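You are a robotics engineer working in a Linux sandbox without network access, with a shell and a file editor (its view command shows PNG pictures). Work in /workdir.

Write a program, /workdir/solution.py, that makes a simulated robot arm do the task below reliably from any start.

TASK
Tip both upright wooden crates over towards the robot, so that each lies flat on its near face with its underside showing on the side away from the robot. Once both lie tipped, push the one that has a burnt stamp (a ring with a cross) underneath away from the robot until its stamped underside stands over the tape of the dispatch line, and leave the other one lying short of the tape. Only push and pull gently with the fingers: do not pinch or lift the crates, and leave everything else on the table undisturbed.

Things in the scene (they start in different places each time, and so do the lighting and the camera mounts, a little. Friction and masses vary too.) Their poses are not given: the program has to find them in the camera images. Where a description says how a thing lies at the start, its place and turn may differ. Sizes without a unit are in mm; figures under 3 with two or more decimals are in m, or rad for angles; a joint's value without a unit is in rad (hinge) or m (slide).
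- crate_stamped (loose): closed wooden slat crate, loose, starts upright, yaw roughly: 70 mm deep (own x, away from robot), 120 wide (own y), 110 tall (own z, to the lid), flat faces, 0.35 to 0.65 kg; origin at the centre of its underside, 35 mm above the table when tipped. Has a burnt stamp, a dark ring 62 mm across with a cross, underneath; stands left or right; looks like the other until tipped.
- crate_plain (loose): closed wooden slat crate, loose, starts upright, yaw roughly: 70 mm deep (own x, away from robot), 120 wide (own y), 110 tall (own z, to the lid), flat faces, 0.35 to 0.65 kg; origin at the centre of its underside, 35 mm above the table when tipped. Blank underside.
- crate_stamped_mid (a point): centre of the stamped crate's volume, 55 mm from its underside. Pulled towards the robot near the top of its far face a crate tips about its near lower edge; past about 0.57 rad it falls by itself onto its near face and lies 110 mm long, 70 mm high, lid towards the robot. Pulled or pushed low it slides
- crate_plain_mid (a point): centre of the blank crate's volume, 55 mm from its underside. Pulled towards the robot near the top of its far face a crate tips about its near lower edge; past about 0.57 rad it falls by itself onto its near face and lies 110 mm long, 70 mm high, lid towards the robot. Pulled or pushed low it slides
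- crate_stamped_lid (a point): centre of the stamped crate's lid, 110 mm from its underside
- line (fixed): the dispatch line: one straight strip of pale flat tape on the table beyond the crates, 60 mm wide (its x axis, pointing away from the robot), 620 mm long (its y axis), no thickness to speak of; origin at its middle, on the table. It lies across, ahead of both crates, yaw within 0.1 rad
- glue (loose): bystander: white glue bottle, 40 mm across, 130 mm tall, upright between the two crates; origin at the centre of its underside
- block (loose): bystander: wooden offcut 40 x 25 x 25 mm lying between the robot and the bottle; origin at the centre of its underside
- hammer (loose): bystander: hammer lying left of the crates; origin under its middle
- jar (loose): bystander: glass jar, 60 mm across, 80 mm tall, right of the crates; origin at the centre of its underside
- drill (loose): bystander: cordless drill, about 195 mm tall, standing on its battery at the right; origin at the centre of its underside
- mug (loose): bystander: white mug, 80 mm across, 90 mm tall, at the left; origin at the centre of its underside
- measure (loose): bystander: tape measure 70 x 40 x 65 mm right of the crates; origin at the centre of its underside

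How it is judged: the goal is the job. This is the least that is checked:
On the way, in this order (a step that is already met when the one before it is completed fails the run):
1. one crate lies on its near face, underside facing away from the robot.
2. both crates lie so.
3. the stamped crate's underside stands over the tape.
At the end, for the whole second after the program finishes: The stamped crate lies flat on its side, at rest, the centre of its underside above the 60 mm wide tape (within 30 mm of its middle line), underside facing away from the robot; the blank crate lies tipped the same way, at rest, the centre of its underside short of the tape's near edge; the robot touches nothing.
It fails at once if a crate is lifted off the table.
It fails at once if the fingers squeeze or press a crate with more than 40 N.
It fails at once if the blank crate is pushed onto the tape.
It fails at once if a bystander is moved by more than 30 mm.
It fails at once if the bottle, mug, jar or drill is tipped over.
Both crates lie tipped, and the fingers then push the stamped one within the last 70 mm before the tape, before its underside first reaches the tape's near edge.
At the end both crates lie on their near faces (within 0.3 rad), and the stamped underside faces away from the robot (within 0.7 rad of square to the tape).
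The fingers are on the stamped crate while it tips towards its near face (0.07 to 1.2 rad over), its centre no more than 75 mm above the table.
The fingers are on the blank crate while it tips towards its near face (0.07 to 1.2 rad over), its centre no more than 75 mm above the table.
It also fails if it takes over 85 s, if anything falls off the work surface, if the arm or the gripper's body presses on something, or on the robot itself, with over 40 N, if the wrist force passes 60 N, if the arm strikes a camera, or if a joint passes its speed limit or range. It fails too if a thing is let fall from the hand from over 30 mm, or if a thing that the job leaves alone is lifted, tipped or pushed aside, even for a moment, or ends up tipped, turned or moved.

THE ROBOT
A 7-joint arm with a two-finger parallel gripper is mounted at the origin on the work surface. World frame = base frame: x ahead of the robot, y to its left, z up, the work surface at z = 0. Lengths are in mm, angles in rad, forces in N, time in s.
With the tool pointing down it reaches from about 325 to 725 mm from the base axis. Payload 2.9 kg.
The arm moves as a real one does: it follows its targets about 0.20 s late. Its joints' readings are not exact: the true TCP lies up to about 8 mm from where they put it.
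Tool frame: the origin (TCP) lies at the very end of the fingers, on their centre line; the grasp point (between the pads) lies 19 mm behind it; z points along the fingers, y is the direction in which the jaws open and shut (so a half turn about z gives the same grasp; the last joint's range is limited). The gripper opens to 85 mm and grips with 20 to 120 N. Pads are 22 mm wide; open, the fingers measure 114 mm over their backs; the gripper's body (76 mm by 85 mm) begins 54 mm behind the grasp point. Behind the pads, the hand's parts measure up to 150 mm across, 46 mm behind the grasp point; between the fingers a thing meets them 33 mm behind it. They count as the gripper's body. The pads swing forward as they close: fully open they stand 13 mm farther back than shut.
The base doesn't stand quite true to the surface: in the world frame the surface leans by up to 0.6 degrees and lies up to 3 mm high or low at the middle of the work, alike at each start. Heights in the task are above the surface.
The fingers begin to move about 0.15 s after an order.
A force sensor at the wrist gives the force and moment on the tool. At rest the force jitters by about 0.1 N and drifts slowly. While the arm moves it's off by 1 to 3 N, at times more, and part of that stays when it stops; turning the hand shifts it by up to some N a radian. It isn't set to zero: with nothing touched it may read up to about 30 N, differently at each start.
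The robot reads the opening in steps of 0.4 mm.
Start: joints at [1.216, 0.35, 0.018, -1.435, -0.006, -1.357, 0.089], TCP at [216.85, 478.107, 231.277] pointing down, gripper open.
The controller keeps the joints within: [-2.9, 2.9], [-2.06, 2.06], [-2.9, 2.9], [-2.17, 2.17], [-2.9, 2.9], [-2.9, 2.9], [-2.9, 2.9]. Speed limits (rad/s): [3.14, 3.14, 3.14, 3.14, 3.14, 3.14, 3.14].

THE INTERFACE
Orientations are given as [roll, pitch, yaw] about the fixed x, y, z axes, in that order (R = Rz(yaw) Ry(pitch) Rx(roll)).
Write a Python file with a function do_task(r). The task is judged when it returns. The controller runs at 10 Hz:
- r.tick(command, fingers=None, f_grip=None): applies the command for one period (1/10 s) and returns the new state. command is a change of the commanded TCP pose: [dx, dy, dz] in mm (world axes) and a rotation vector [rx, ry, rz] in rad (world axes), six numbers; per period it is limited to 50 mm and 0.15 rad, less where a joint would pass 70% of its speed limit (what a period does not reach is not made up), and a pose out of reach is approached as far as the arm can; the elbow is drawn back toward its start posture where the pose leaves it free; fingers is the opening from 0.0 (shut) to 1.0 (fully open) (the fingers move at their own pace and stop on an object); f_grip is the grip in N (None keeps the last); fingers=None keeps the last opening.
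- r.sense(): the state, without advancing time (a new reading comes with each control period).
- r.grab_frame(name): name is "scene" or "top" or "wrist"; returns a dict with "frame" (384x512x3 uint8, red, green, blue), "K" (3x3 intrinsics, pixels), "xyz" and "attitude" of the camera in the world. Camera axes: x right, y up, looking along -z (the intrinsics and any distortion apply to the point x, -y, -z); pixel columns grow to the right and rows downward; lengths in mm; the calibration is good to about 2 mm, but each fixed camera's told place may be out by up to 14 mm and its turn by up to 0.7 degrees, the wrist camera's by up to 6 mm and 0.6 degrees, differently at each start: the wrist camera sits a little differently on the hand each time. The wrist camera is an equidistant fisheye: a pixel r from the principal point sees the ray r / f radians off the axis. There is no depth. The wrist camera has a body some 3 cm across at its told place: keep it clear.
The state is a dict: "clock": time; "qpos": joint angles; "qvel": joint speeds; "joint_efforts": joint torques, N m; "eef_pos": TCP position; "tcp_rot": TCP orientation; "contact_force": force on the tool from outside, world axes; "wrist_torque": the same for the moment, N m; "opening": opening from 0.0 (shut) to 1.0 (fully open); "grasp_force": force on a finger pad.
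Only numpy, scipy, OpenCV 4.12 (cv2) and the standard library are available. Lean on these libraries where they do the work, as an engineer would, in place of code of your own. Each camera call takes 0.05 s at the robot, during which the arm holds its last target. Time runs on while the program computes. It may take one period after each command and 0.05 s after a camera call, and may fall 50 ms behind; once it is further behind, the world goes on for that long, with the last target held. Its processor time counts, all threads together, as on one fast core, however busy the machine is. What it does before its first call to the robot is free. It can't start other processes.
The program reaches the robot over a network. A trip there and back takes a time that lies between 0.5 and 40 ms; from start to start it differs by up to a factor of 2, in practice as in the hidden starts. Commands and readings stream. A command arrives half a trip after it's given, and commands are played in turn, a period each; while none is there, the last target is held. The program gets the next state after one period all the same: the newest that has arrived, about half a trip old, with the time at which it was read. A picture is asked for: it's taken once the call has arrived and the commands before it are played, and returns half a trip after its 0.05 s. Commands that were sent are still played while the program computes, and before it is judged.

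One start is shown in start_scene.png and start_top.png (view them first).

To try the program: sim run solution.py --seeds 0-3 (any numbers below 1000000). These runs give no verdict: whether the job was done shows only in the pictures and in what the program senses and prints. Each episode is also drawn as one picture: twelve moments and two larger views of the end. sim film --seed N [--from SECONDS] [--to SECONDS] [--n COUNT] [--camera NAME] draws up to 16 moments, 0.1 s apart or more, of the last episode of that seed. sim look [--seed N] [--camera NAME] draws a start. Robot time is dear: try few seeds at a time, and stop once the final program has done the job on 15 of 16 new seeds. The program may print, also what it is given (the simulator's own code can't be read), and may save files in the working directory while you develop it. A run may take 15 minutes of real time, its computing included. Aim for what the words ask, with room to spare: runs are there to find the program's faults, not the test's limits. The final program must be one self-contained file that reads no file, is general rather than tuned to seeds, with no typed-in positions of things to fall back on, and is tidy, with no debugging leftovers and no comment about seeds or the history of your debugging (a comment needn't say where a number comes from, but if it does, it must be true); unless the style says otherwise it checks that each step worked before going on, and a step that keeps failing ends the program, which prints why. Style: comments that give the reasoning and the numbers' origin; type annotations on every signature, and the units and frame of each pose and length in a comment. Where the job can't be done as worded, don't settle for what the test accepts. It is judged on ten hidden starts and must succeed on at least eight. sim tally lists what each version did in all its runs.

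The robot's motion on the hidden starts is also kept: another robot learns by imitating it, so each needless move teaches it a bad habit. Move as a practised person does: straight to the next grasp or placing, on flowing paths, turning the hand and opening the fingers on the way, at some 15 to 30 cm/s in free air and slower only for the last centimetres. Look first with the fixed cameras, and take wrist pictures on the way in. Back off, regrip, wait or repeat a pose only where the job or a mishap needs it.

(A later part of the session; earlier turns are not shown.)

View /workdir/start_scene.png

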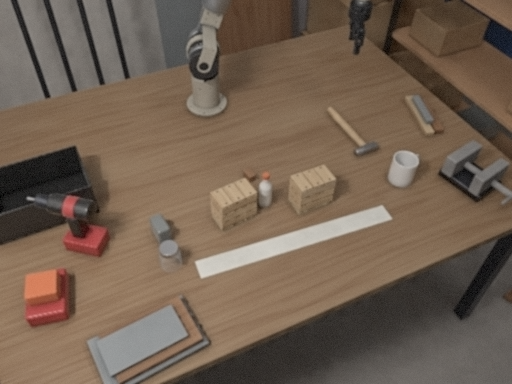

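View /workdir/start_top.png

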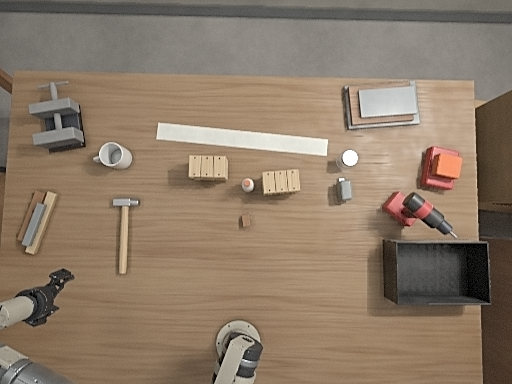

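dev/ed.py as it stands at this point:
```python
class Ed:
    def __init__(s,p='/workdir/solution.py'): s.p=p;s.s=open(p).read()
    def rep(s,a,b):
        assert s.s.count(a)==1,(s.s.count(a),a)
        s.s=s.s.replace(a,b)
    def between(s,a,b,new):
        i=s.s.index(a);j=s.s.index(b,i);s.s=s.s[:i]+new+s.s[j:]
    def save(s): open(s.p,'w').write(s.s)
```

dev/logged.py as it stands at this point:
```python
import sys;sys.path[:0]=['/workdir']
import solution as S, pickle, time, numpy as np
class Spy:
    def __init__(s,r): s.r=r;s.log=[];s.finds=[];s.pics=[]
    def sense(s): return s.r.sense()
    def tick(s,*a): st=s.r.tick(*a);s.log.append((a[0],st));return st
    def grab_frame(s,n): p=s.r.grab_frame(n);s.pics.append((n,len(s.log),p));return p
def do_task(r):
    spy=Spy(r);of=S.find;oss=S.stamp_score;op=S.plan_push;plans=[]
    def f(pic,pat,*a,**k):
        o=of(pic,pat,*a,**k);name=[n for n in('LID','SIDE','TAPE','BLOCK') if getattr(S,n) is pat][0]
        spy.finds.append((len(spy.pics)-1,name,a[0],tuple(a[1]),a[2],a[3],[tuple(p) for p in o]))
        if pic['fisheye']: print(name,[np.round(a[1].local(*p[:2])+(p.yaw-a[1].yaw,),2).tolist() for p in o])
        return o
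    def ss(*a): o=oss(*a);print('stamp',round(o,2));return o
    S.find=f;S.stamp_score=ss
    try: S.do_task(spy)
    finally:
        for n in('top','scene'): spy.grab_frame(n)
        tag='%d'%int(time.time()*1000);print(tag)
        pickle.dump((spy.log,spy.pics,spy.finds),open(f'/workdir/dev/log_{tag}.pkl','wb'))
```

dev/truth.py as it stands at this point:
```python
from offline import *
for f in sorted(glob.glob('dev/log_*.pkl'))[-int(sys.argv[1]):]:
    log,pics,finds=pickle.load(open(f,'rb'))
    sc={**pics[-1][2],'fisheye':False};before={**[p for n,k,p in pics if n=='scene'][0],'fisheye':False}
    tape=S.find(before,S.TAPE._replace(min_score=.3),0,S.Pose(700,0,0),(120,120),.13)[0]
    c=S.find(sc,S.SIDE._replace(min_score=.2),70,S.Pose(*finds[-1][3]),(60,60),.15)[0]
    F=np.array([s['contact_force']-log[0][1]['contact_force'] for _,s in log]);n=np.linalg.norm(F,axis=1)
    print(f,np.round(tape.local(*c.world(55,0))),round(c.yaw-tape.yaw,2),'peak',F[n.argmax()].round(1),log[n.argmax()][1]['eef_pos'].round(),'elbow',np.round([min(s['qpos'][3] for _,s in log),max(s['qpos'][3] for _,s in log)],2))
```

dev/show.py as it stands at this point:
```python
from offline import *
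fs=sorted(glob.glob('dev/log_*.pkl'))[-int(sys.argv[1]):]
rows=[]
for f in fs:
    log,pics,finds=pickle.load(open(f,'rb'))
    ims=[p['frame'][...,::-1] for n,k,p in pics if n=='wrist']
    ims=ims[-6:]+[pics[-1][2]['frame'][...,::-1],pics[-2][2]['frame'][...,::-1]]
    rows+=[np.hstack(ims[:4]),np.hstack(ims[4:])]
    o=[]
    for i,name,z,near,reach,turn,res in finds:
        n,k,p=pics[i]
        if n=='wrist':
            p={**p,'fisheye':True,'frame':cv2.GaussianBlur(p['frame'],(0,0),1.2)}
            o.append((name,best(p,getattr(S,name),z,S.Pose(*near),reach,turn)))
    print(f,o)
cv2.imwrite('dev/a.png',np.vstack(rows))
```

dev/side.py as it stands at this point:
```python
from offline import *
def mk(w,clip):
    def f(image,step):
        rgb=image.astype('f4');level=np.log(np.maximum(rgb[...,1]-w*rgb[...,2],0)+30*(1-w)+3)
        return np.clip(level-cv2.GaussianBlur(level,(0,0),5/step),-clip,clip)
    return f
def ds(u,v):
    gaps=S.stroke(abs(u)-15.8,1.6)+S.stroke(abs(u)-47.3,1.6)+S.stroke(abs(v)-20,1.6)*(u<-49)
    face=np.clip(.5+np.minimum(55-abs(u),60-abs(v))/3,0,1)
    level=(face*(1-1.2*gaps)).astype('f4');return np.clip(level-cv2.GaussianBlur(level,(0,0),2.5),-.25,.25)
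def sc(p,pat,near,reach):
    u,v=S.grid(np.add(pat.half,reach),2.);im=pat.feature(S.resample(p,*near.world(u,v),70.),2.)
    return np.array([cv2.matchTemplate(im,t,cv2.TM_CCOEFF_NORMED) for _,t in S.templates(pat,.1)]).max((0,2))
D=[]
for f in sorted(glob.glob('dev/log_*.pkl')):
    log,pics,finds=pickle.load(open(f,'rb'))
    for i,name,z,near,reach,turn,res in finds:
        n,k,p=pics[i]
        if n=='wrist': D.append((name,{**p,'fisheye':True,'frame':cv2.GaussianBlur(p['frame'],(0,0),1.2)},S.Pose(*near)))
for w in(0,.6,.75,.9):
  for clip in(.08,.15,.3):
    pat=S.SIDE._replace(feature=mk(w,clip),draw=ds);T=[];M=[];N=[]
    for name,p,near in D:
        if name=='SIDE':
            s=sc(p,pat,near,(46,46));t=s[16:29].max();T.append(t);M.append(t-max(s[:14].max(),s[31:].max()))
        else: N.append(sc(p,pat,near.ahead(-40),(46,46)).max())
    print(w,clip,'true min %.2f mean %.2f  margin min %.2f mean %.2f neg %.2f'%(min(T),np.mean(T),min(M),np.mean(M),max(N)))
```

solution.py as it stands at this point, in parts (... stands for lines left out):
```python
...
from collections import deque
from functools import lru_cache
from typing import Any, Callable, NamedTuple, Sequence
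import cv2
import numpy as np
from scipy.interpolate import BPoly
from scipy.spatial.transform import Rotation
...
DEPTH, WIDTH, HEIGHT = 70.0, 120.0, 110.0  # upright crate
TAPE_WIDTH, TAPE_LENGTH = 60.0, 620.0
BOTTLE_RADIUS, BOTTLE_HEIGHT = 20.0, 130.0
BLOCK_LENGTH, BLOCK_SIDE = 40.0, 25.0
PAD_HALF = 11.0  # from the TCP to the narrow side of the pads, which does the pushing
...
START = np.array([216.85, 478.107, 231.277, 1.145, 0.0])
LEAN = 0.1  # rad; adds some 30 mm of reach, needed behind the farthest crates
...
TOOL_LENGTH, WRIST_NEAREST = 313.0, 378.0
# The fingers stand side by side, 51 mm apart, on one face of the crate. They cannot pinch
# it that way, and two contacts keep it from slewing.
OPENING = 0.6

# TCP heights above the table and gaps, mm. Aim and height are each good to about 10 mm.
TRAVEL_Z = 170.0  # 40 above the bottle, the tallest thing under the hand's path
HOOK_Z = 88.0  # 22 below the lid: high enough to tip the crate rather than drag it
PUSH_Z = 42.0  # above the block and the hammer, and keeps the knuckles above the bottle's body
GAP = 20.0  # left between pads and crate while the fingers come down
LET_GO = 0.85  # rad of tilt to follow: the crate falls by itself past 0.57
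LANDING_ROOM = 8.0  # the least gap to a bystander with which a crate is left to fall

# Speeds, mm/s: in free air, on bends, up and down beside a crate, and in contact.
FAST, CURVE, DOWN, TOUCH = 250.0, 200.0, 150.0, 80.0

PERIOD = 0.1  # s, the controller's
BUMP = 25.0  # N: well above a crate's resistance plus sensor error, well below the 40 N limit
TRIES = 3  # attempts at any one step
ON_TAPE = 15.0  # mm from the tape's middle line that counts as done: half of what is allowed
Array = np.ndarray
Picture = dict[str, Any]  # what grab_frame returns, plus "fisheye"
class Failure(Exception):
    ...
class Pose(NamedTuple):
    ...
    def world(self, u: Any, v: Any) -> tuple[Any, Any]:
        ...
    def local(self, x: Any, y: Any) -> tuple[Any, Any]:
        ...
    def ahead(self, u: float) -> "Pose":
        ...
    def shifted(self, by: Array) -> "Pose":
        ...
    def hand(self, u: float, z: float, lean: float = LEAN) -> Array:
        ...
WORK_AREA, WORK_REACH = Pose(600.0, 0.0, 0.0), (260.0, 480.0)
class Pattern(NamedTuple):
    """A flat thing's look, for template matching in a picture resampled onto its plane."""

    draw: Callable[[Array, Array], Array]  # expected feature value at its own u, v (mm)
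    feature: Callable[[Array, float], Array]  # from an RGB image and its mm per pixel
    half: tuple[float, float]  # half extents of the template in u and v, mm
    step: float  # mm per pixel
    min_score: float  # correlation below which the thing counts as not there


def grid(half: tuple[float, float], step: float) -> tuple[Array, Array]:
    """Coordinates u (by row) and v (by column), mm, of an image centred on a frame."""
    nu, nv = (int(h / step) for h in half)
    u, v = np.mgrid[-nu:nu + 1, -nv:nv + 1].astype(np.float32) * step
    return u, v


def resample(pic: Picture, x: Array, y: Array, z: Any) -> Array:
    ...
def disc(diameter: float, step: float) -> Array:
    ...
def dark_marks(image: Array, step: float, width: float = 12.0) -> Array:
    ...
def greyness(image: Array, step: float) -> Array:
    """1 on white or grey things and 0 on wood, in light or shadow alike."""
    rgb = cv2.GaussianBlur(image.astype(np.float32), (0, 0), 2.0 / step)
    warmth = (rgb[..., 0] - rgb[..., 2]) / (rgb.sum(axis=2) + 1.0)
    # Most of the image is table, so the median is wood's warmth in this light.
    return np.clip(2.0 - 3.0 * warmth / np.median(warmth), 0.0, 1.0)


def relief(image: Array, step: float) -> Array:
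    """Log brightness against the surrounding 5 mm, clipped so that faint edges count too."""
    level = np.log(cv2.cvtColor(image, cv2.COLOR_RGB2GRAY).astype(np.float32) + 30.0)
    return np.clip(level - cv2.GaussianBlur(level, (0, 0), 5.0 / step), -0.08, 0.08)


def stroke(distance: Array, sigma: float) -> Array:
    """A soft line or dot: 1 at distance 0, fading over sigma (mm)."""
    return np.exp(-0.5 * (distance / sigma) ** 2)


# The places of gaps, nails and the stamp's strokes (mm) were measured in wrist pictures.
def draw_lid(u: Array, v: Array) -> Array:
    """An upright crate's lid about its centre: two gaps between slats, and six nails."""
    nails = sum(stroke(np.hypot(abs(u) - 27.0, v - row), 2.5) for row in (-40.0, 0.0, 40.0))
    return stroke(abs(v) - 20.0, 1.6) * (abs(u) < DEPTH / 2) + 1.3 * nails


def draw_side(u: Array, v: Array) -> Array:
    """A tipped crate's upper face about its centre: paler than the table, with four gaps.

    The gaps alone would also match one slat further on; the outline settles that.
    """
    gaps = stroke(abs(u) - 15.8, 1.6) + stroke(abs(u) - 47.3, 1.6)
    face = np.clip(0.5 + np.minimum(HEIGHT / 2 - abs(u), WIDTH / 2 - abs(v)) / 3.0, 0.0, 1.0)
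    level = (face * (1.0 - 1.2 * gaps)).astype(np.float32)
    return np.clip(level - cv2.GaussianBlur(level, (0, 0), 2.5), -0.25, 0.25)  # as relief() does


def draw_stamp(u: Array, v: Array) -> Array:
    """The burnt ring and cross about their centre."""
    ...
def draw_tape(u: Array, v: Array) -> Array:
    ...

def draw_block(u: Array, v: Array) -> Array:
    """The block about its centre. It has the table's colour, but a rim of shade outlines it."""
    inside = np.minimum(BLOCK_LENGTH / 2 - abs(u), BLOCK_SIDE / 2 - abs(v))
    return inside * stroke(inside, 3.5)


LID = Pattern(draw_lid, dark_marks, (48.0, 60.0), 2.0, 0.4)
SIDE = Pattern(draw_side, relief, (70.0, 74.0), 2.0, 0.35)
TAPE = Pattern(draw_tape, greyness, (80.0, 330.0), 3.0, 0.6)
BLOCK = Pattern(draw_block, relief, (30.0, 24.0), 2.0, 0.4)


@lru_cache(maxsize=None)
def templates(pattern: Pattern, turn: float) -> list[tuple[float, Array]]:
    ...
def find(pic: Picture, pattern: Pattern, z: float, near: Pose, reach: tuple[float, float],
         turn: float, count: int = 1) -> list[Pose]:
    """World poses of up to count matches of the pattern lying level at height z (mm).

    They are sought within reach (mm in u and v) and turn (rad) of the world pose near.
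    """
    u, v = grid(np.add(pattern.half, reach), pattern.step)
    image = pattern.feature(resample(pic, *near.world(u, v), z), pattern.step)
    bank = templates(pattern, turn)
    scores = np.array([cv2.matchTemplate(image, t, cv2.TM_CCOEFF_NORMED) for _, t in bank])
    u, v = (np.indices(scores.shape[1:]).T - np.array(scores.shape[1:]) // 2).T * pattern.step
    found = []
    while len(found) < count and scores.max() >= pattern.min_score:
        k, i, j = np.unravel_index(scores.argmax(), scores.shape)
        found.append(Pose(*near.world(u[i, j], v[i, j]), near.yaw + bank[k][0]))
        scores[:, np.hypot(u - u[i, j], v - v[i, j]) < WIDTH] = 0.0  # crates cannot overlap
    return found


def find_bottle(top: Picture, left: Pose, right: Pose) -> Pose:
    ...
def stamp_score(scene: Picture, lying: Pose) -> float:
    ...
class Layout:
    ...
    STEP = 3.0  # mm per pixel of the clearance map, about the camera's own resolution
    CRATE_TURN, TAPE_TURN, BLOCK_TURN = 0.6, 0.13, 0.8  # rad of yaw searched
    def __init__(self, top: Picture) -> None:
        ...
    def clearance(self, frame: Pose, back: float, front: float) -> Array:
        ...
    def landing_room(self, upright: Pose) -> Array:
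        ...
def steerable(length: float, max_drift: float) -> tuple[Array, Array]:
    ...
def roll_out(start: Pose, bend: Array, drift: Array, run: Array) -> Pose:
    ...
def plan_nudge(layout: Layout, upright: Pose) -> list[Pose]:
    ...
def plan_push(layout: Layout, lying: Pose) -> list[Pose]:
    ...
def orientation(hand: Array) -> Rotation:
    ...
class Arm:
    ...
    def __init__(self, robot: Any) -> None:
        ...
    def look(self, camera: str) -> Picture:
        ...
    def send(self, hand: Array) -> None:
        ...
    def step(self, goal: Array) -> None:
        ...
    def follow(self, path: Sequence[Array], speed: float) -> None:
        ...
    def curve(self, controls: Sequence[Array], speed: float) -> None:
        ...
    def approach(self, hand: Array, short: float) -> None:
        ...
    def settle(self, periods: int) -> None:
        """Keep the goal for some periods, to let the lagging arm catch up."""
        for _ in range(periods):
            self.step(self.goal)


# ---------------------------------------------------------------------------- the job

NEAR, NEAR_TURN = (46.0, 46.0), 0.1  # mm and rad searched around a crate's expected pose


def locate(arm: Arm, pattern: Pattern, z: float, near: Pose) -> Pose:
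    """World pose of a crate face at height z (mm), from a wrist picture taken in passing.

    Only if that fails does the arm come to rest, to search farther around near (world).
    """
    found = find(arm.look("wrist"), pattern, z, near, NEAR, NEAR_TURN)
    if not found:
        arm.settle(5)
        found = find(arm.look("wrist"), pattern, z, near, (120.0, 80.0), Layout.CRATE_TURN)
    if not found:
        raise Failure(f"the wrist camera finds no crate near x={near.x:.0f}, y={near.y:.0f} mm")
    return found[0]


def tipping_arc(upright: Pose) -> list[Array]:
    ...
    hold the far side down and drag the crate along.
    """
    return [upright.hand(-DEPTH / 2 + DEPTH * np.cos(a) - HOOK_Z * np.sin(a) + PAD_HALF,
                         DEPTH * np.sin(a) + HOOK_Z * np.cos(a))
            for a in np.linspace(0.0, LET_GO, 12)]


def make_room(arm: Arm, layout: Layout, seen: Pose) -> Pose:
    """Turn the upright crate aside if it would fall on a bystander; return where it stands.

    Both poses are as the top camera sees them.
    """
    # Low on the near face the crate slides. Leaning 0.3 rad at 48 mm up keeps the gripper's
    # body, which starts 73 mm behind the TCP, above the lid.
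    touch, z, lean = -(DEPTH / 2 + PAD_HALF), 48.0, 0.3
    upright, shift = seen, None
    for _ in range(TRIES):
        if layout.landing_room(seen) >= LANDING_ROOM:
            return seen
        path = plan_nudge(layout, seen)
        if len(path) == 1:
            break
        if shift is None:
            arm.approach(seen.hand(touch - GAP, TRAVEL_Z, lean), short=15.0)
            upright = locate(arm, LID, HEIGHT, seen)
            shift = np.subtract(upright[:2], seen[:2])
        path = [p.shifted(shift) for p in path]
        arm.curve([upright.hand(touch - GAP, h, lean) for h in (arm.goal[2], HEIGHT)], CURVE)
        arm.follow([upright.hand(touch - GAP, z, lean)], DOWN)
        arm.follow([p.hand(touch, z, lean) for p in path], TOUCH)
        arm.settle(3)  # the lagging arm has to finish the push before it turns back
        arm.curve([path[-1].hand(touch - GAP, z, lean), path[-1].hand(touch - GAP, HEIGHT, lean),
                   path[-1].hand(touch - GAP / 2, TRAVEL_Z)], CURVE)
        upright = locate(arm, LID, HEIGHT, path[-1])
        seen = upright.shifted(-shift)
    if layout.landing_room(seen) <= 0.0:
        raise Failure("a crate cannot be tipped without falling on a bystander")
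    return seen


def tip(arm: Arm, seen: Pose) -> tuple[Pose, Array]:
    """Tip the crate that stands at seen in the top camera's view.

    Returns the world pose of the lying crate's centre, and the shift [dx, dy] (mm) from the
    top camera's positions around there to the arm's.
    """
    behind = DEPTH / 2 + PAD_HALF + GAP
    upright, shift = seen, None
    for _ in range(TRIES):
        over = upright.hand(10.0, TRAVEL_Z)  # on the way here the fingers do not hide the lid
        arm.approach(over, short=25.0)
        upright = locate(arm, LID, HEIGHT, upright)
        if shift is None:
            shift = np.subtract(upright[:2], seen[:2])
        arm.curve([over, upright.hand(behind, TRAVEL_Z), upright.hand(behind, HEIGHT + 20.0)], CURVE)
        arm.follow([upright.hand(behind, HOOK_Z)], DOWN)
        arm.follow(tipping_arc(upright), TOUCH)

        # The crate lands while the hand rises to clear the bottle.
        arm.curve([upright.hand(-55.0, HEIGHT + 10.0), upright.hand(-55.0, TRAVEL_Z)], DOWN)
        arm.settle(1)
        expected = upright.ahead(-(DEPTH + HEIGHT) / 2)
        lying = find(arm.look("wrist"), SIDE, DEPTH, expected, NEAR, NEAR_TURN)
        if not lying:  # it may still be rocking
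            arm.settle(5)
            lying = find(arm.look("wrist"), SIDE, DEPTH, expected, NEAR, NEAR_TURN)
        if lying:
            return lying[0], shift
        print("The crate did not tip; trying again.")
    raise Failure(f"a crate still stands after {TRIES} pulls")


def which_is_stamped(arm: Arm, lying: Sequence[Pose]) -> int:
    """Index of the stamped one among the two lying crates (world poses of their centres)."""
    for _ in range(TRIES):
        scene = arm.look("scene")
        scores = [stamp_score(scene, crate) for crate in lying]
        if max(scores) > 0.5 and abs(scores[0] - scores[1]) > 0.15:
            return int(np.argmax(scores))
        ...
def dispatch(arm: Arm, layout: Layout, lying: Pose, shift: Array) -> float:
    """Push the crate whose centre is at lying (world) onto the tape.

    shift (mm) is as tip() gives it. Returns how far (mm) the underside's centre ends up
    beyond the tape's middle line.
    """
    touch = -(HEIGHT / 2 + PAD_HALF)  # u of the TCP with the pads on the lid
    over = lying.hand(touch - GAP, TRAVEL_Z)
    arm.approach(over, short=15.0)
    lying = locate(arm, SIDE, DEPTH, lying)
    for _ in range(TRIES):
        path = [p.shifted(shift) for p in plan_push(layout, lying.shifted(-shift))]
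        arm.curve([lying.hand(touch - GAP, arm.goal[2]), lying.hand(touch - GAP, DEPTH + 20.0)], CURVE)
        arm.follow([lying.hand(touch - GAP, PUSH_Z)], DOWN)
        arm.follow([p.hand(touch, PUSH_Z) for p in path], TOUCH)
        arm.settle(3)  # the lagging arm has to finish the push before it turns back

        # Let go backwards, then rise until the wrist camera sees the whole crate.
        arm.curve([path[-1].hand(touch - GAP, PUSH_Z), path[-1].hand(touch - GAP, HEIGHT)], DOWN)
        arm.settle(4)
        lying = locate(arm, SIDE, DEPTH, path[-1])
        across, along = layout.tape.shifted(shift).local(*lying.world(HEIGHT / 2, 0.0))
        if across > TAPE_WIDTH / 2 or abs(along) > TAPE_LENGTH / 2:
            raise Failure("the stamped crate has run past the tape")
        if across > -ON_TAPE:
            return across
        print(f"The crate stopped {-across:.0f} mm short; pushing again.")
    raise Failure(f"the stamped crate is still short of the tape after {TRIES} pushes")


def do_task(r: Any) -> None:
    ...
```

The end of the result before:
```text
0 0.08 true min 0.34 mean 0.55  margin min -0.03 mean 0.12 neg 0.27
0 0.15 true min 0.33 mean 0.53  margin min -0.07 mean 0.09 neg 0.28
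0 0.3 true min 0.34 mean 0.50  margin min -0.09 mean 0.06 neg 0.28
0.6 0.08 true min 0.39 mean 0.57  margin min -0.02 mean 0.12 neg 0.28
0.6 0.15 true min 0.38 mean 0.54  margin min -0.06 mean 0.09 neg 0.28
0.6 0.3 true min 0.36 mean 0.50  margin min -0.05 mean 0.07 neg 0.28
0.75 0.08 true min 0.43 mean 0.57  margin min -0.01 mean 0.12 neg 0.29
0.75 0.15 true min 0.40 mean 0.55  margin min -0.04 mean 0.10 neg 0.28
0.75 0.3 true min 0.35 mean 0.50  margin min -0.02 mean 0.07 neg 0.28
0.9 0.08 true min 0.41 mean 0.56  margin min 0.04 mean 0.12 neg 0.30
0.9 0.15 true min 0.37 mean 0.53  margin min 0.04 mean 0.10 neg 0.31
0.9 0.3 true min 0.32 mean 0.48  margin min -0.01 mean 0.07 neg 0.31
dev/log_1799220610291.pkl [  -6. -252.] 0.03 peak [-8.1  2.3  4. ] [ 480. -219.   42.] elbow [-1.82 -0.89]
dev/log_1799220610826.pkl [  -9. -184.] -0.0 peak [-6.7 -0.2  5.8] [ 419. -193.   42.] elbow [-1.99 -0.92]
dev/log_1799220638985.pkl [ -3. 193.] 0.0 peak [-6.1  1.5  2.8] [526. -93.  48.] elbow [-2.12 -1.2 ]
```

```bash
cd /workdir; python3 - <<'E'
s=open('dev/side.py').read()
s=s[:s.index('for w in(0,')]+'''
def mkd(k,g,c):
  def ds(u,v):
    gaps=sum(S.stroke(u-a,1.6) for a in(47.3,15.8,-15.8))+k*S.stroke(u+47.3,1.6)+S.stroke(abs(v)-20,1.6)*(u<-48)
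    face=np.clip(.5+np.minimum(55-abs(u),60-abs(v))/3,0,1)
    level=(face*(1-g*gaps)).astype('f4');return np.clip(level-cv2.GaussianBlur(level,(0,0),2.5),-c,c)
  return ds
for w,clip in((0,.08),(.8,.05),(.8,.08),(.8,.15)):
  for k,g,c in((0,1.2,.25),(.3,1.2,.25),(.3,2,.5),(0,2,.5),(.15,1.2,.5)):
    pat=S.SIDE._replace(feature=mk(w,clip),draw=mkd(k,g,c));T=[];M=[];N=[]
    for name,p,near in D:
        if name=='SIDE':
            s=sc(p,pat,near,(46,46));t=s[16:29].max();T.append(t);M.append(t-max(s[:14].max(),s[31:].max()))
        else: N.append(sc(p,pat,near.ahead(-40),(46,46)).max())
    print(w,clip,k,g,c,'true min %.2f mean %.2f  margin min %.2f mean %.2f neg %.2f'%(min(T),np.mean(T),min(M),np.mean(M),max(N)))
'''
open('dev/side.py','w').write(s)
E
python3 dev/side.py
```

```text
0 0.08 0 1.2 0.25 true min 0.38 mean 0.54  margin min -0.06 mean 0.14 neg 0.28
0 0.08 0.3 1.2 0.25 true min 0.35 mean 0.56  margin min -0.04 mean 0.14 neg 0.28
0 0.08 0.3 2 0.5 true min 0.38 mean 0.55  margin min -0.06 mean 0.12 neg 0.28
0 0.08 0 2 0.5 true min 0.42 mean 0.55  margin min -0.06 mean 0.11 neg 0.28
0 0.08 0.15 1.2 0.5 true min 0.37 mean 0.54  margin min -0.07 mean 0.12 neg 0.32
0.8 0.05 0 1.2 0.25 true min 0.46 mean 0.58  margin min 0.09 mean 0.18 neg 0.30
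0.8 0.05 0.3 1.2 0.25 true min 0.46 mean 0.59  margin min 0.09 mean 0.18 neg 0.29
0.8 0.05 0.3 2 0.5 true min 0.45 mean 0.57  margin min 0.06 mean 0.14 neg 0.27
0.8 0.05 0 2 0.5 true min 0.46 mean 0.57  margin min 0.04 mean 0.15 neg 0.27
0.8 0.05 0.15 1.2 0.5 true min 0.45 mean 0.56  margin min 0.06 mean 0.16 neg 0.31
0.8 0.08 0 1.2 0.25 true min 0.45 mean 0.58  margin min 0.08 mean 0.17 neg 0.31
0.8 0.08 0.3 1.2 0.25 true min 0.44 mean 0.59  margin min 0.09 mean 0.16 neg 0.31
0.8 0.08 0.3 2 0.5 true min 0.45 mean 0.58  margin min 0.04 mean 0.13 neg 0.29
0.8 0.08 0 2 0.5 true min 0.46 mean 0.58  margin min 0.04 mean 0.15 neg 0.29
0.8 0.08 0.15 1.2 0.5 true min 0.45 mean 0.57  margin min 0.06 mean 0.16 neg 0.33
0.8 0.15 0 1.2 0.25 true min 0.40 mean 0.55  margin min 0.07 mean 0.15 neg 0.29
0.8 0.15 0.3 1.2 0.25 true min 0.40 mean 0.56  margin min 0.08 mean 0.14 neg 0.29
0.8 0.15 0.3 2 0.5 true min 0.42 mean 0.56  margin min 0.05 mean 0.12 neg 0.28
0.8 0.15 0 2 0.5 true min 0.43 mean 0.57  margin min 0.05 mean 0.14 neg 0.29
0.8 0.15 0.15 1.2 0.5 true min 0.43 mean 0.57  margin min 0.07 mean 0.16 neg 0.30
```

```bash
cd /workdir; python3 - <<'E'
import sys;sys.path.insert(0,'dev')
from ed import Ed
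e=Ed()
e.between('def relief','def stroke','''def relief(image: Array, step: float, blue: float = 0.0) -> Array:
    """Log of green less a share of blue, against the surrounding 5 mm.

    It is clipped so that faint edges count as much as strong ones.
    """
    level = np.log(np.maximum(image[..., 1] - np.float32(blue) * image[..., 2], 0.0) + 10.0)
    return np.clip(level - cv2.GaussianBlur(level, (0, 0), 5.0 / step), -0.07, 0.07)


def wood_relief(image: Array, step: float) -> Array:
    """Relief in which the tape is as dull as the table, so a crate stands out from both."""
    return relief(image, step, blue=0.8)


''')
e.between('def draw_side','    face = np','''def draw_side(u: Array, v: Array) -> Array:
    """A tipped crate's upper face about its centre, paler than the table.

    Three gaps run across it; at the near end are the lid's faint seam and its two gaps.
    """
    gaps = (sum(stroke(u - at, 1.6) for at in (47.3, 15.8, -15.8))
            + 0.3 * stroke(u + 47.3, 1.6) + stroke(abs(v) - 20.0, 1.6) * (u < -48.0))
''')
e.rep("Pattern(draw_side, relief, (70.0, 74.0), 2.0, 0.35)","Pattern(draw_side, wood_relief, (70.0, 74.0), 2.0, 0.35, handicap=0.06)")
e.rep("(48.0, 60.0), 2.0, 0.4)","(48.0, 60.0), 2.0, 0.35)")
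e.rep('''counts as not there
''','''counts as not there
    # Evenly spaced slats also match one slat further on, so a match that is over half a slat
    # (16 mm) from the expected place must score this much higher to win.
    handicap: float = 0.0
''')
e.rep('''    found = []
    while''','''    scores[:, abs(u) > 16.0] -= pattern.handicap
    found = []
    while''')
e.rep("NEAR, NEAR_TURN = (46.0, 46.0), 0.1  # mm and rad searched around a crate's expected pose","""# Searched around a crate's expected pose, mm and rad: in passing, and at rest after a miss.
NEAR, NEAR_TURN = (46.0, 46.0), 0.1
WIDE, WIDE_TURN = (110.0, 70.0), Layout.CRATE_TURN""")
e.rep("(120.0, 80.0), Layout.CRATE_TURN)","WIDE, WIDE_TURN)")
e.between('        if not lying:  # it may','    raise Failure(f"a crate still','''        if lying:
            return lying[0], shift

        # It rocked back, slid or is half hidden: draw back until the fingers hide none of it.
        arm.follow([upright.hand(-140.0, TRAVEL_Z)], FAST)
        arm.settle(5)
        standing = find(arm.look("wrist"), LID, HEIGHT, upright.ahead(-45.0), WIDE, WIDE_TURN)
        if not standing:
            return locate(arm, SIDE, DEPTH, expected), shift
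        upright = standing[0]
        print("A crate did not tip.")
''')
# one shared low push
e.rep('''def make_room(''','''def push(arm: Arm, start: Pose, path: Sequence[Pose], length: float, z: float, lean: float) -> None:
    """Come down behind a crate and push it along path, ending with the pads still on it.

    start and path are world poses of the centre of the crate, which is length (mm) long;
    z (mm) and lean (rad) are the hand's while it pushes.
    """
    touch = -(length / 2 + PAD_HALF)
    arm.curve([start.hand(touch - GAP, h, lean) for h in (arm.goal[2], z + 50.0)], CURVE)
    # Dip 4 mm lower first: pads that met the crate while sinking would jam it onto the table.
    arm.follow([start.hand(touch - GAP, z - 4.0, lean)], DOWN)
    arm.follow([p.hand(touch + SLACK, z, lean) for p in path], TOUCH)
    arm.settle(3)  # the lagging arm has to finish the push before it turns back


def make_room(''')
e.between('    touch, z, lean = ','    if layout.landing_room(seen) <= 0','''    back, z, lean = -(DEPTH / 2 + PAD_HALF + GAP), 50.0, 0.3
    upright, shift = seen, None
    for _ in range(TRIES):
        if layout.landing_room(seen) >= LANDING_ROOM:
            return seen
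        path = plan_nudge(layout, seen)
        if len(path) == 1:  # no push would help
            break
        if shift is None:
            arm.approach(seen.hand(back, TRAVEL_Z, lean), short=15.0)
            upright = locate(arm, LID, HEIGHT, seen)
            shift = np.subtract(upright[:2], seen[:2])
        path = [p.shifted(shift) for p in path]
        push(arm, upright, path, DEPTH, z, lean)
        end = path[-1]
        arm.curve([end.hand(back, z, lean), end.hand(back, HEIGHT, lean), end.hand(back, TRAVEL_Z)], CURVE)
        upright = locate(arm, LID, HEIGHT, end)
        seen = upright.shifted(-shift)
''')
e.rep("at 48 mm up","at 50 mm up")
e.between('    touch = -(HEIGHT / 2','        arm.settle(4)','''    back = -(HEIGHT / 2 + PAD_HALF + GAP)
    arm.approach(lying.hand(back, TRAVEL_Z), short=15.0)
    lying = locate(arm, SIDE, DEPTH, lying)
    for _ in range(TRIES):
        path = [p.shifted(shift) for p in plan_push(layout, lying.shifted(-shift))]
        push(arm, lying, path, HEIGHT, PUSH_Z, LEAN)

        # Let go backwards, then rise until the wrist camera sees the whole crate.
        arm.curve([path[-1].hand(back, PUSH_Z), path[-1].hand(back, HEIGHT)], DOWN)
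''')
e.rep("PUSH_Z = 42.0","PUSH_Z = 44.0")
e.rep("LET_GO = 0.85","SLACK = 5.0  # measured: by so much a pushed crate stays behind the commanded pads\nLET_GO = 0.85")
e.rep('''        print(f"The crate stopped {-across:.0f} mm short; pushing again.")''','''        print(f"The stamped crate stopped {-across:.0f} mm short.")''')
e.save()
E
python3 dev/looks.py 6 | cut -c1-12 | paste - - - - - - - -; for s in 12 24 22 36; do sim run dev/logged.py --seeds $s; done; python3 dev/truth.py 4; python3 dev/show.py 4; sim tally | tail -2
```

View /workdir/dev/a.png

```text
6 [0.77] [[-	7 [0.46] [[-	8 [0.71] [[-	9 [0.55] [[-	10 [0.74] [[	11 [0.74] [[	   nudge -9.	12 [0.44] [[
13 [0.6] [[0	14 [0.64] [[	15 [0.62] [[	16 [0.8] [[0	17 [0.66] [[	18 [0.61] [[	19 [0.59] [[	20 [0.64] [[
21 [0.72] [[	22 [0.76] [[	23 [0.66] [[	   nudge 3.0	24 [0.74] [[	25 [0.72] [[	26 [0.64] [[	27 [0.66] [[
28 [0.71] [[	   nudge 6.0	29 [0.69] [[	30 [0.72] [[	31 [0.55] [[	32 [0.67] [[	33 [0.76] [[	34 [0.81] [[
   nudge -9.	35 [0.74] [[	36 [0.66] [[	37 [0.56] [[	38 [0.73] [[	39 [0.73] [[	40 [0.66] [[	41 [0.74] [[
42 [0.55] [[	43 [0.77] [[	44 [0.56] [[	45 [0.73] [[				
seed 12: ran (17.67 s, 0.26 s of it while the program computed)
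  peaks (forces smoothed over 0.04 s; joint_speed as a share of its limit): {'wrist_N': 8.41, 'joint_speed': 0.36}
  printed:
    LID [[-4.0, -14.0, 0.0]]
    SIDE [[-2.0, -0.0, 0.02]]
    LID [[-4.0, -14.0, 0.0]]
    LID [[0.0, 0.0, 0.0]]
    LID [[-6.0, -12.0, 0.0]]
    SIDE [[-2.0, 0.0, 0.0]]
    stamp 0.26
    stamp 0.83
    SIDE [[-0.0, 2.0, 0.0]]
    SIDE [[2.0, 2.0, 0.0]]
    Done: the right crate bears the stamp; its underside is +2 mm from the tape's middle line.
    1799220816206
seed 12 drawn, picture: /workdir/pics/film_8_12.png
1 run
seed 24: ran (17.29 s, 0.19 s of it while the program computed)
  peaks (forces smoothed over 0.04 s; joint_speed as a share of its limit): {'wrist_N': 8.62, 'joint_speed': 0.33}
  printed:
    LID [[14.0, -16.0, 0.0]]
    LID [[2.0, -2.0, 0.0]]
    LID [[14.0, -16.0, 0.0]]
    SIDE [[-2.0, -0.0, 0.0]]
    LID [[14.0, -18.0, 0.0]]
    SIDE [[-2.0, -2.0, 0.0]]
    stamp 0.28
    stamp 0.87
    SIDE [[0.0, 0.0, 0.0]]
    SIDE [[4.0, 0.0, 0.0]]
    Done: the right crate bears the stamp; its underside is +4 mm from the tape's middle line.
    1799220841310
seed 24 drawn, picture: /workdir/pics/film_9_24.png
1 run
seed 22: ran (16.54 s, 0.21 s of it while the program computed)
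  peaks (forces smoothed over 0.04 s; joint_speed as a share of its limit): {'wrist_N': 8.87, 'joint_speed': 0.31}
  printed:
    LID [[-2.0, -6.0, 0.0]]
    SIDE [[-2.0, 2.0, -0.03]]
    LID [[2.0, -2.0, 0.03]]
    SIDE [[-4.0, -0.0, 0.0]]
    stamp 0.65
    stamp 0.35
    SIDE [[-4.0, -2.0, 0.0]]
    SIDE [[-2.0, 2.0, 0.0]]
    Done: the left crate bears the stamp; its underside is -2 mm from the tape's middle line.
    1799220866356
seed 22 drawn, picture: /workdir/pics/film_10_22.png
1 run
seed 36: ran (14.92 s, 0.19 s of it while the program computed)
  peaks (forces smoothed over 0.04 s; joint_speed as a share of its limit): {'wrist_N': 4.68, 'joint_speed': 0.29}
  printed:
    LID [[2.0, -2.0, 0.0]]
    SIDE [[-2.0, 0.0, -0.02]]
    LID [[-0.0, -2.0, 0.0]]
    SIDE [[-2.0, 2.0, 0.0]]
    stamp 0.31
    stamp 0.86
    SIDE [[-0.0, -2.0, 0.0]]
    SIDE [[0.0, 0.0, 0.0]]
    Done: the right crate bears the stamp; its underside is +0 mm from the tape's middle line.
    1799220888269
seed 36 drawn, picture: /workdir/pics/film_11_36.png
1 run
dev/log_1799220816206.pkl [   2. -137.] 0.21 peak [-7.3  1.2  6.4] [ 541. -103.   49.] elbow [-1.95 -1.14]
dev/log_1799220841310.pkl [   7. -105.] 0.06 peak [-6.   0.8  5.1] [ 479. -104.   43.] elbow [-1.91 -1.02]
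dev/log_1799220866356.pkl [ -1. 253.] -0.06 peak [-9.2 -2.1  5.7] [443. 194.  43.] elbow [-1.99 -1.04]
dev/log_1799220888269.pkl [   7. -154.] 0.0 peak [-4.8 -1.2  1.3] [ 469. -189.   43.] elbow [-1.84 -1.04]
dev/log_1799220816206.pkl [('LID', 0.84), ('SIDE', 0.42), ('LID', 0.84), ('LID', 0.82), ('LID', 0.84), ('SIDE', 0.47), ('SIDE', 0.69), ('SIDE', 0.82)]
dev/log_1799220841310.pkl [('LID', 0.59), ('LID', 0.55), ('LID', 0.56), ('SIDE', 0.38), ('LID', 0.56), ('SIDE', 0.48), ('SIDE', 0.67), ('SIDE', 0.67)]
dev/log_1799220866356.pkl [('LID', 0.67), ('SIDE', 0.39), ('LID', 0.55), ('SIDE', 0.36), ('SIDE', 0.75), ('SIDE', 0.69)]
dev/log_1799220888269.pkl [('LID', 0.73), ('SIDE', 0.37), ('LID', 0.6), ('SIDE', 0.37), ('SIDE', 0.66), ('SIDE', 0.64)]
version 3, dev/logged.py: 7 runs, on seeds 0-1,12,22,24,35-36; peak wrist force 9 N, highest fall 4 mm, largest shift of a thing to be left alone 0 mm
The program as it stands hasn't run.
```

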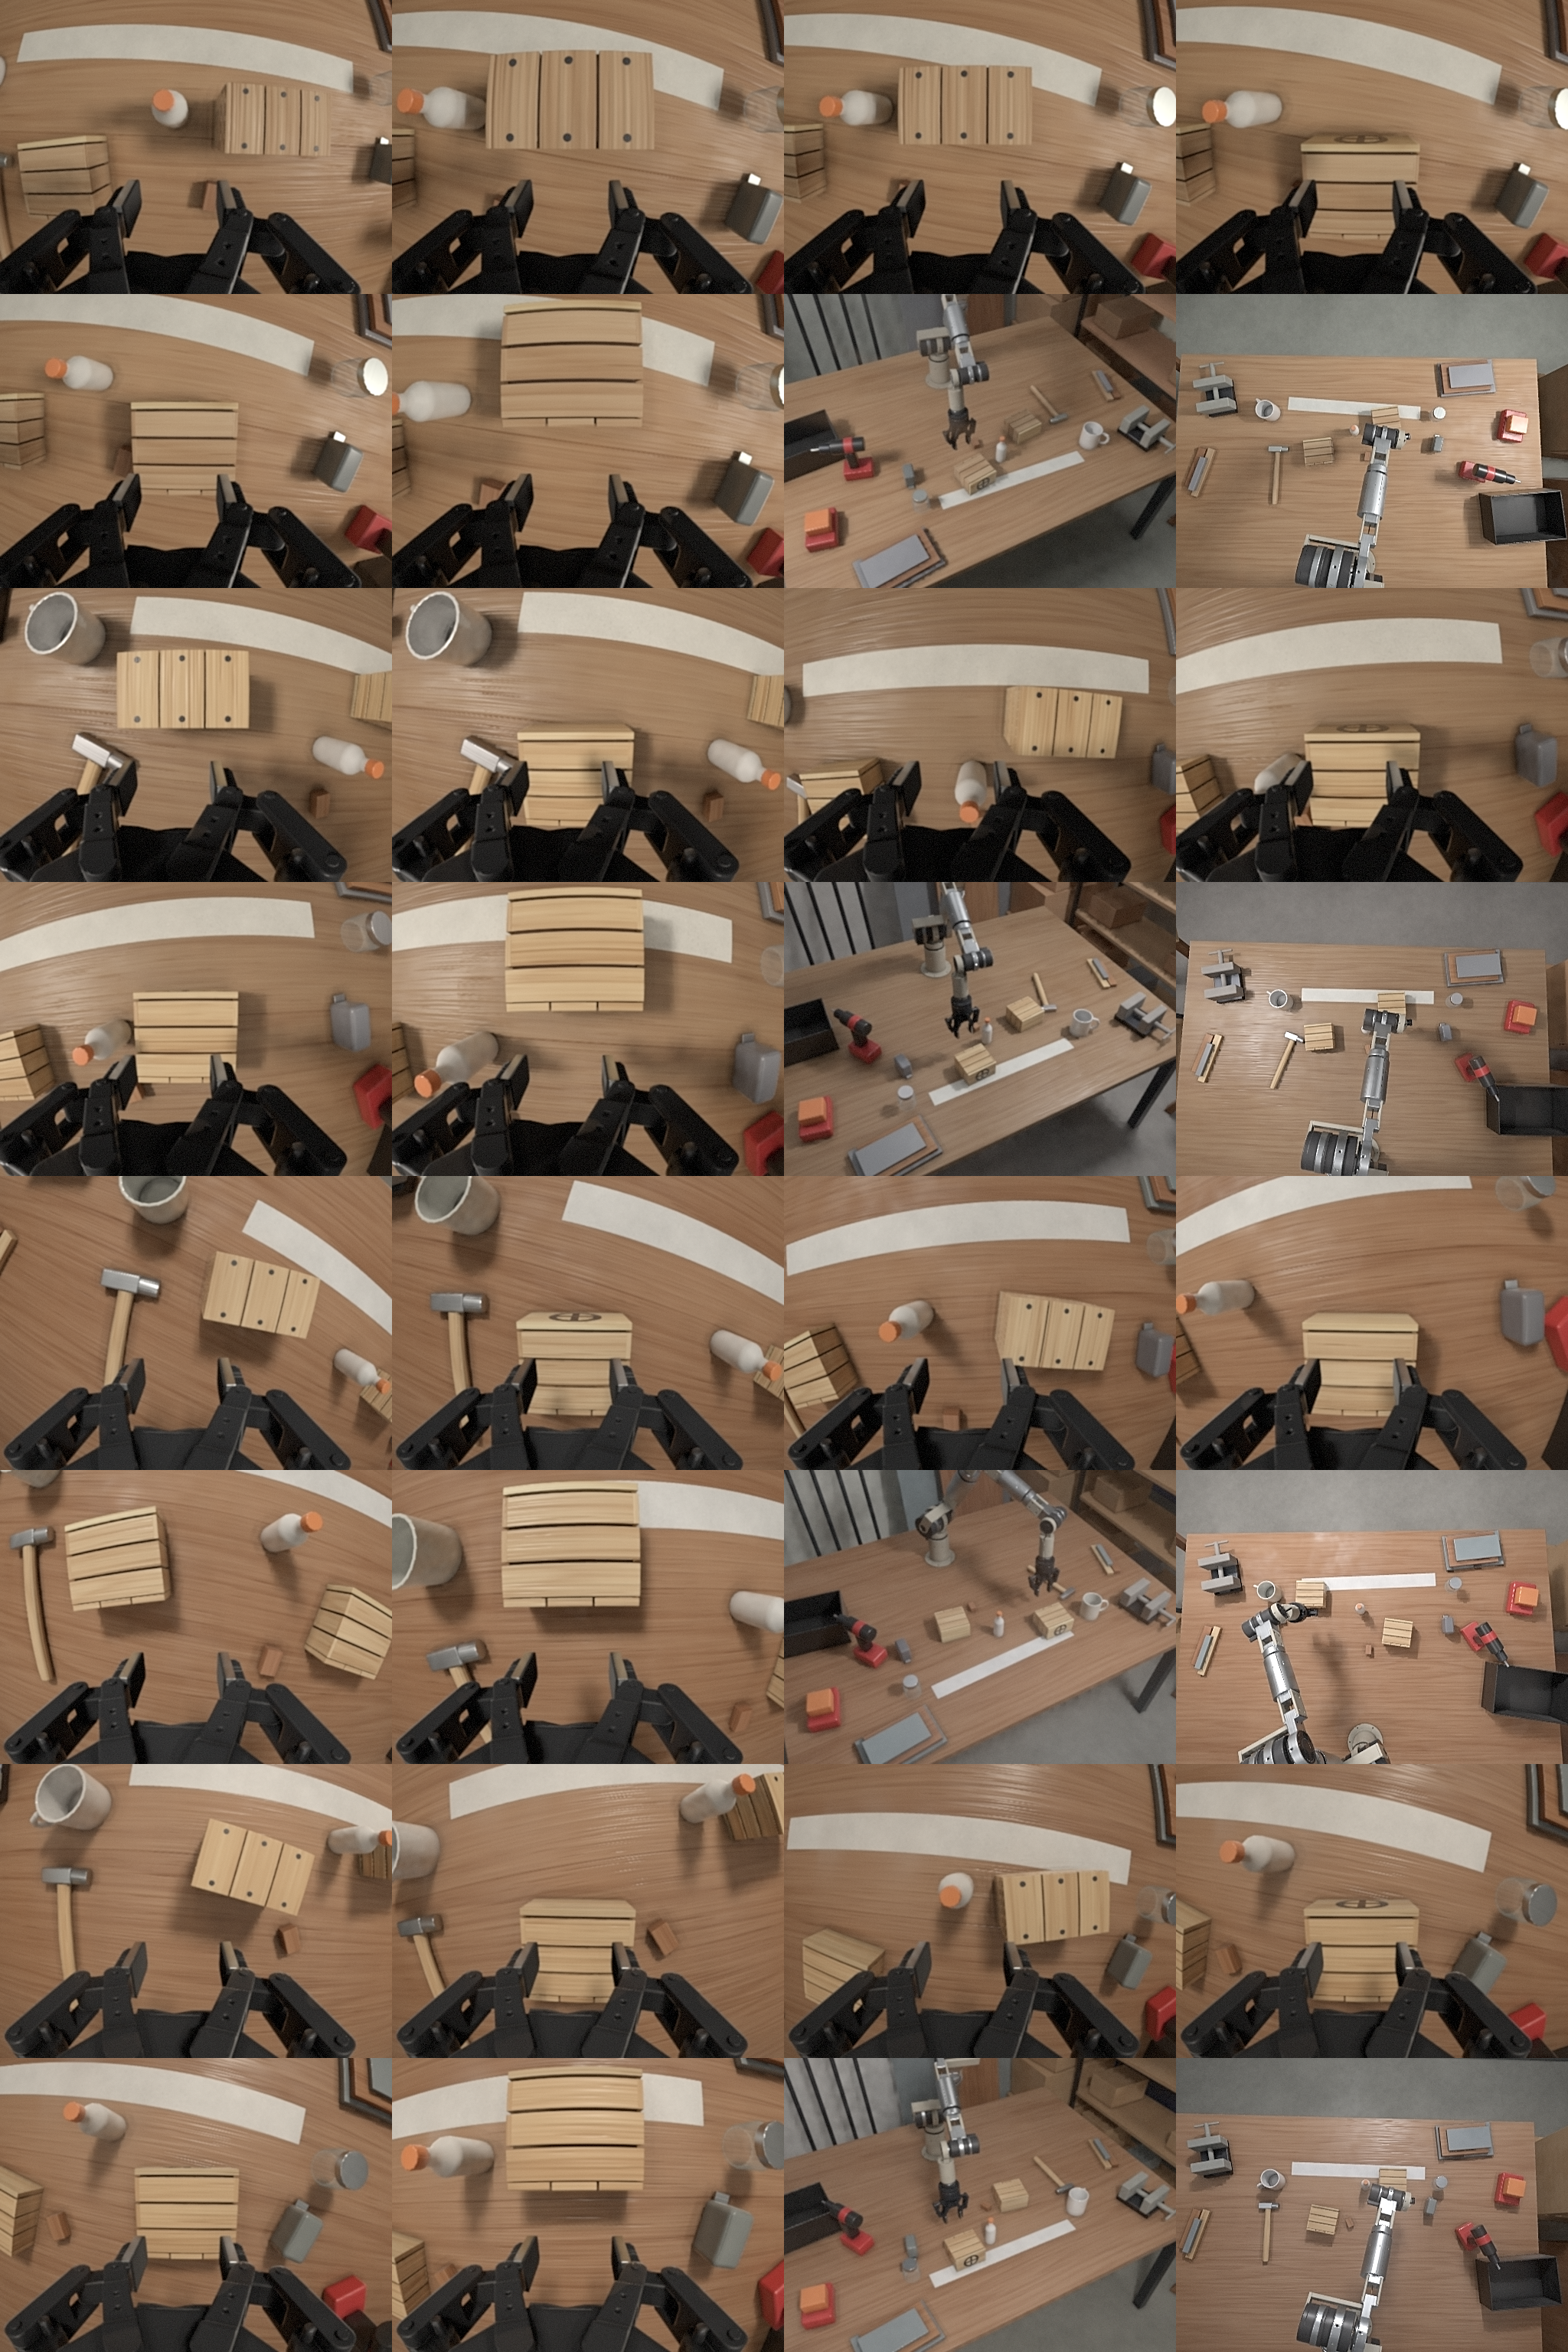

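```bash
cd /workdir; python3 - <<'E'
s=open('dev/side.py').read()
s=s[:s.index('def mkd')]+'''
def mm(th,d):
    def f(image,step):
        r=S.wood_relief(image,step)
        if th:
            dark=cv2.morphologyEx((image[...,0]<th).astype('u1'),cv2.MORPH_OPEN,S.disc(10,step))
            r[cv2.dilate(dark,S.disc(d,step))>0]=0
        return r
    return f
for th,d in((0,0),(50,14),(50,22),(70,14),(70,22),(70,30)):
    pat=S.SIDE._replace(feature=mm(th,d));T=[];M=[];N=[]
    for name,p,near in D:
        if name=='SIDE':
            s=sc(p,pat,near,(46,46));t=s[16:29].max();T.append(t);M.append(t-max(s[:14].max(),s[31:].max()))
        else: N.append(sc(p,pat,near.ahead(-40),(46,46)).max())
    print(th,d,np.sort(T)[:6].round(2),'margin',np.sort(M)[:4].round(2),'neg',np.sort(N)[-4:].round(2))
'''
open('dev/side2.py','w').write(s)
E
python3 dev/side2.py; python3 - <<'E'
import pickle,glob,numpy as np
np.set_printoptions(suppress=True,linewidth=150)
for f in sorted(glob.glob('dev/log_*.pkl'))[-3:-1]:
  log,pics,finds=pickle.load(open(f,'rb'))
  P=np.array([216.85,478.107,231.277])+np.cumsum([c[:3] for c,s in log],0);F=np.array([s['contact_force']-log[0][1]['contact_force'] for _,s in log]);k=np.linalg.norm(F,axis=1).argmax()
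  for i in range(k-6,k+7): print(P[i].round(),log[i][1]['eef_pos'].round(1),F[i].round(1),round(log[i][1]['grasp_force'],1))
  print()
E
```

```text
0 0 [0.36 0.37 0.37 0.38 0.4  0.42] margin [0.03 0.03 0.06 0.07] neg [0.28 0.29 0.3  0.3 ]
50 14 [0.42 0.43 0.46 0.47 0.48 0.49] margin [0.06 0.06 0.09 0.09] neg [0.29 0.29 0.3  0.3 ]
50 22 [0.45 0.46 0.47 0.48 0.49 0.49] margin [0.04 0.08 0.09 0.11] neg [0.29 0.3  0.3  0.3 ]
70 14 [0.47 0.48 0.48 0.49 0.49 0.49] margin [0.06 0.09 0.09 0.11] neg [0.28 0.29 0.3  0.3 ]
70 22 [0.46 0.48 0.48 0.49 0.49 0.5 ] margin [0.04 0.08 0.09 0.1 ] neg [0.29 0.29 0.3  0.3 ]
70 30 [0.44 0.47 0.49 0.49 0.49 0.51] margin [0.04 0.08 0.08 0.09] neg [0.29 0.29 0.3  0.3 ]
[ 459. -103.   54.] [ 462.9 -101.3   90.6] [ 0.9 -0.2  0.2] 0.0
[ 462. -103.   45.] [ 462.8 -101.2   76.2] [-0.2  1.6  0.3] 0.0
[ 467. -104.   41.] [ 463.4 -101.3   63.7] [ 0.3  0.5 -0.8] 0.0
[ 475. -104.   42.] [ 464.8 -102.5   53.4] [-0.1  0.1  0.3] 0.0
[ 482. -105.   43.] [ 464.8 -102.8   45.4] [-0.4  0.2 -0.9] 0.0
[ 490. -106.   44.] [ 472.6 -103.6   43.6] [ 0.1 -0.5 -0.5] 0.0
[ 498. -107.   44.] [ 478.6 -104.5   43.1] [-6.   0.8  5.1] 3.3
[ 506. -109.   44.] [ 487.5 -105.7   43.2] [-1.4  0.6 -0.7] 1.2
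[ 513. -110.   44.] [ 495.7 -106.9   43.3] [-2.1  0.7 -1. ] 1.0
[ 521. -112.   44.] [ 503.8 -108.5   43.5] [-2.   0.7 -0.9] 1.0
[ 529. -113.   44.] [ 511.8 -109.9   43.7] [-1.3 -0.6  0.2] 1.0
[ 537. -114.   44.] [ 519.7 -111.4   43.8] [-2.3  1.  -0.2] 1.0
[ 545. -115.   44.] [ 527.5 -112.8   43.9] [-2.5 -0.8 -0.2] 1.0

[420. 187.  45.] [416.9 189.6  73. ] [0.3 0.  0. ] 0.0
[425. 188.  41.] [417.3 189.8  60.3] [ 0.7  0.3 -0.3] 0.0
[432. 190.  42.] [419.5 189.6  50.8] [0.8 0.1 1.1] 0.0
[440. 193.  43.] [421.  187.8  43.7] [-1.  -0.7 -0.4] 0.0
[447. 195.  44.] [429.2 190.   42.8] [-0.4  0.6 -0.2] 0.0
[454. 198.  44.] [437.8 192.5  43.4] [ 1.1  0.1 -0.1] 0.0
[462. 201.  44.] [443.  193.6  43.2] [-9.2 -2.1  5.7] 4.2
[469. 203.  44.] [450.8 196.4  43.1] [-4.  -1.  -0.2] 1.7
[476. 206.  44.] [458.5 199.4  43.1] [-3.7 -0.3 -0.8] 1.4
[484. 208.  44.] [466.4 202.4  43.3] [-3.6  0.5 -1.5] 1.3
[491. 211.  44.] [474.  205.1  43.6] [-2.6 -0.3 -1.8] 1.3
[499. 213.  44.] [481.6 207.7  43.7] [-2.7 -0.1 -1.8] 1.3
[506. 215.  44.] [489.2 210.2  43.8] [-3.5  0.  -2.1] 1.3
```

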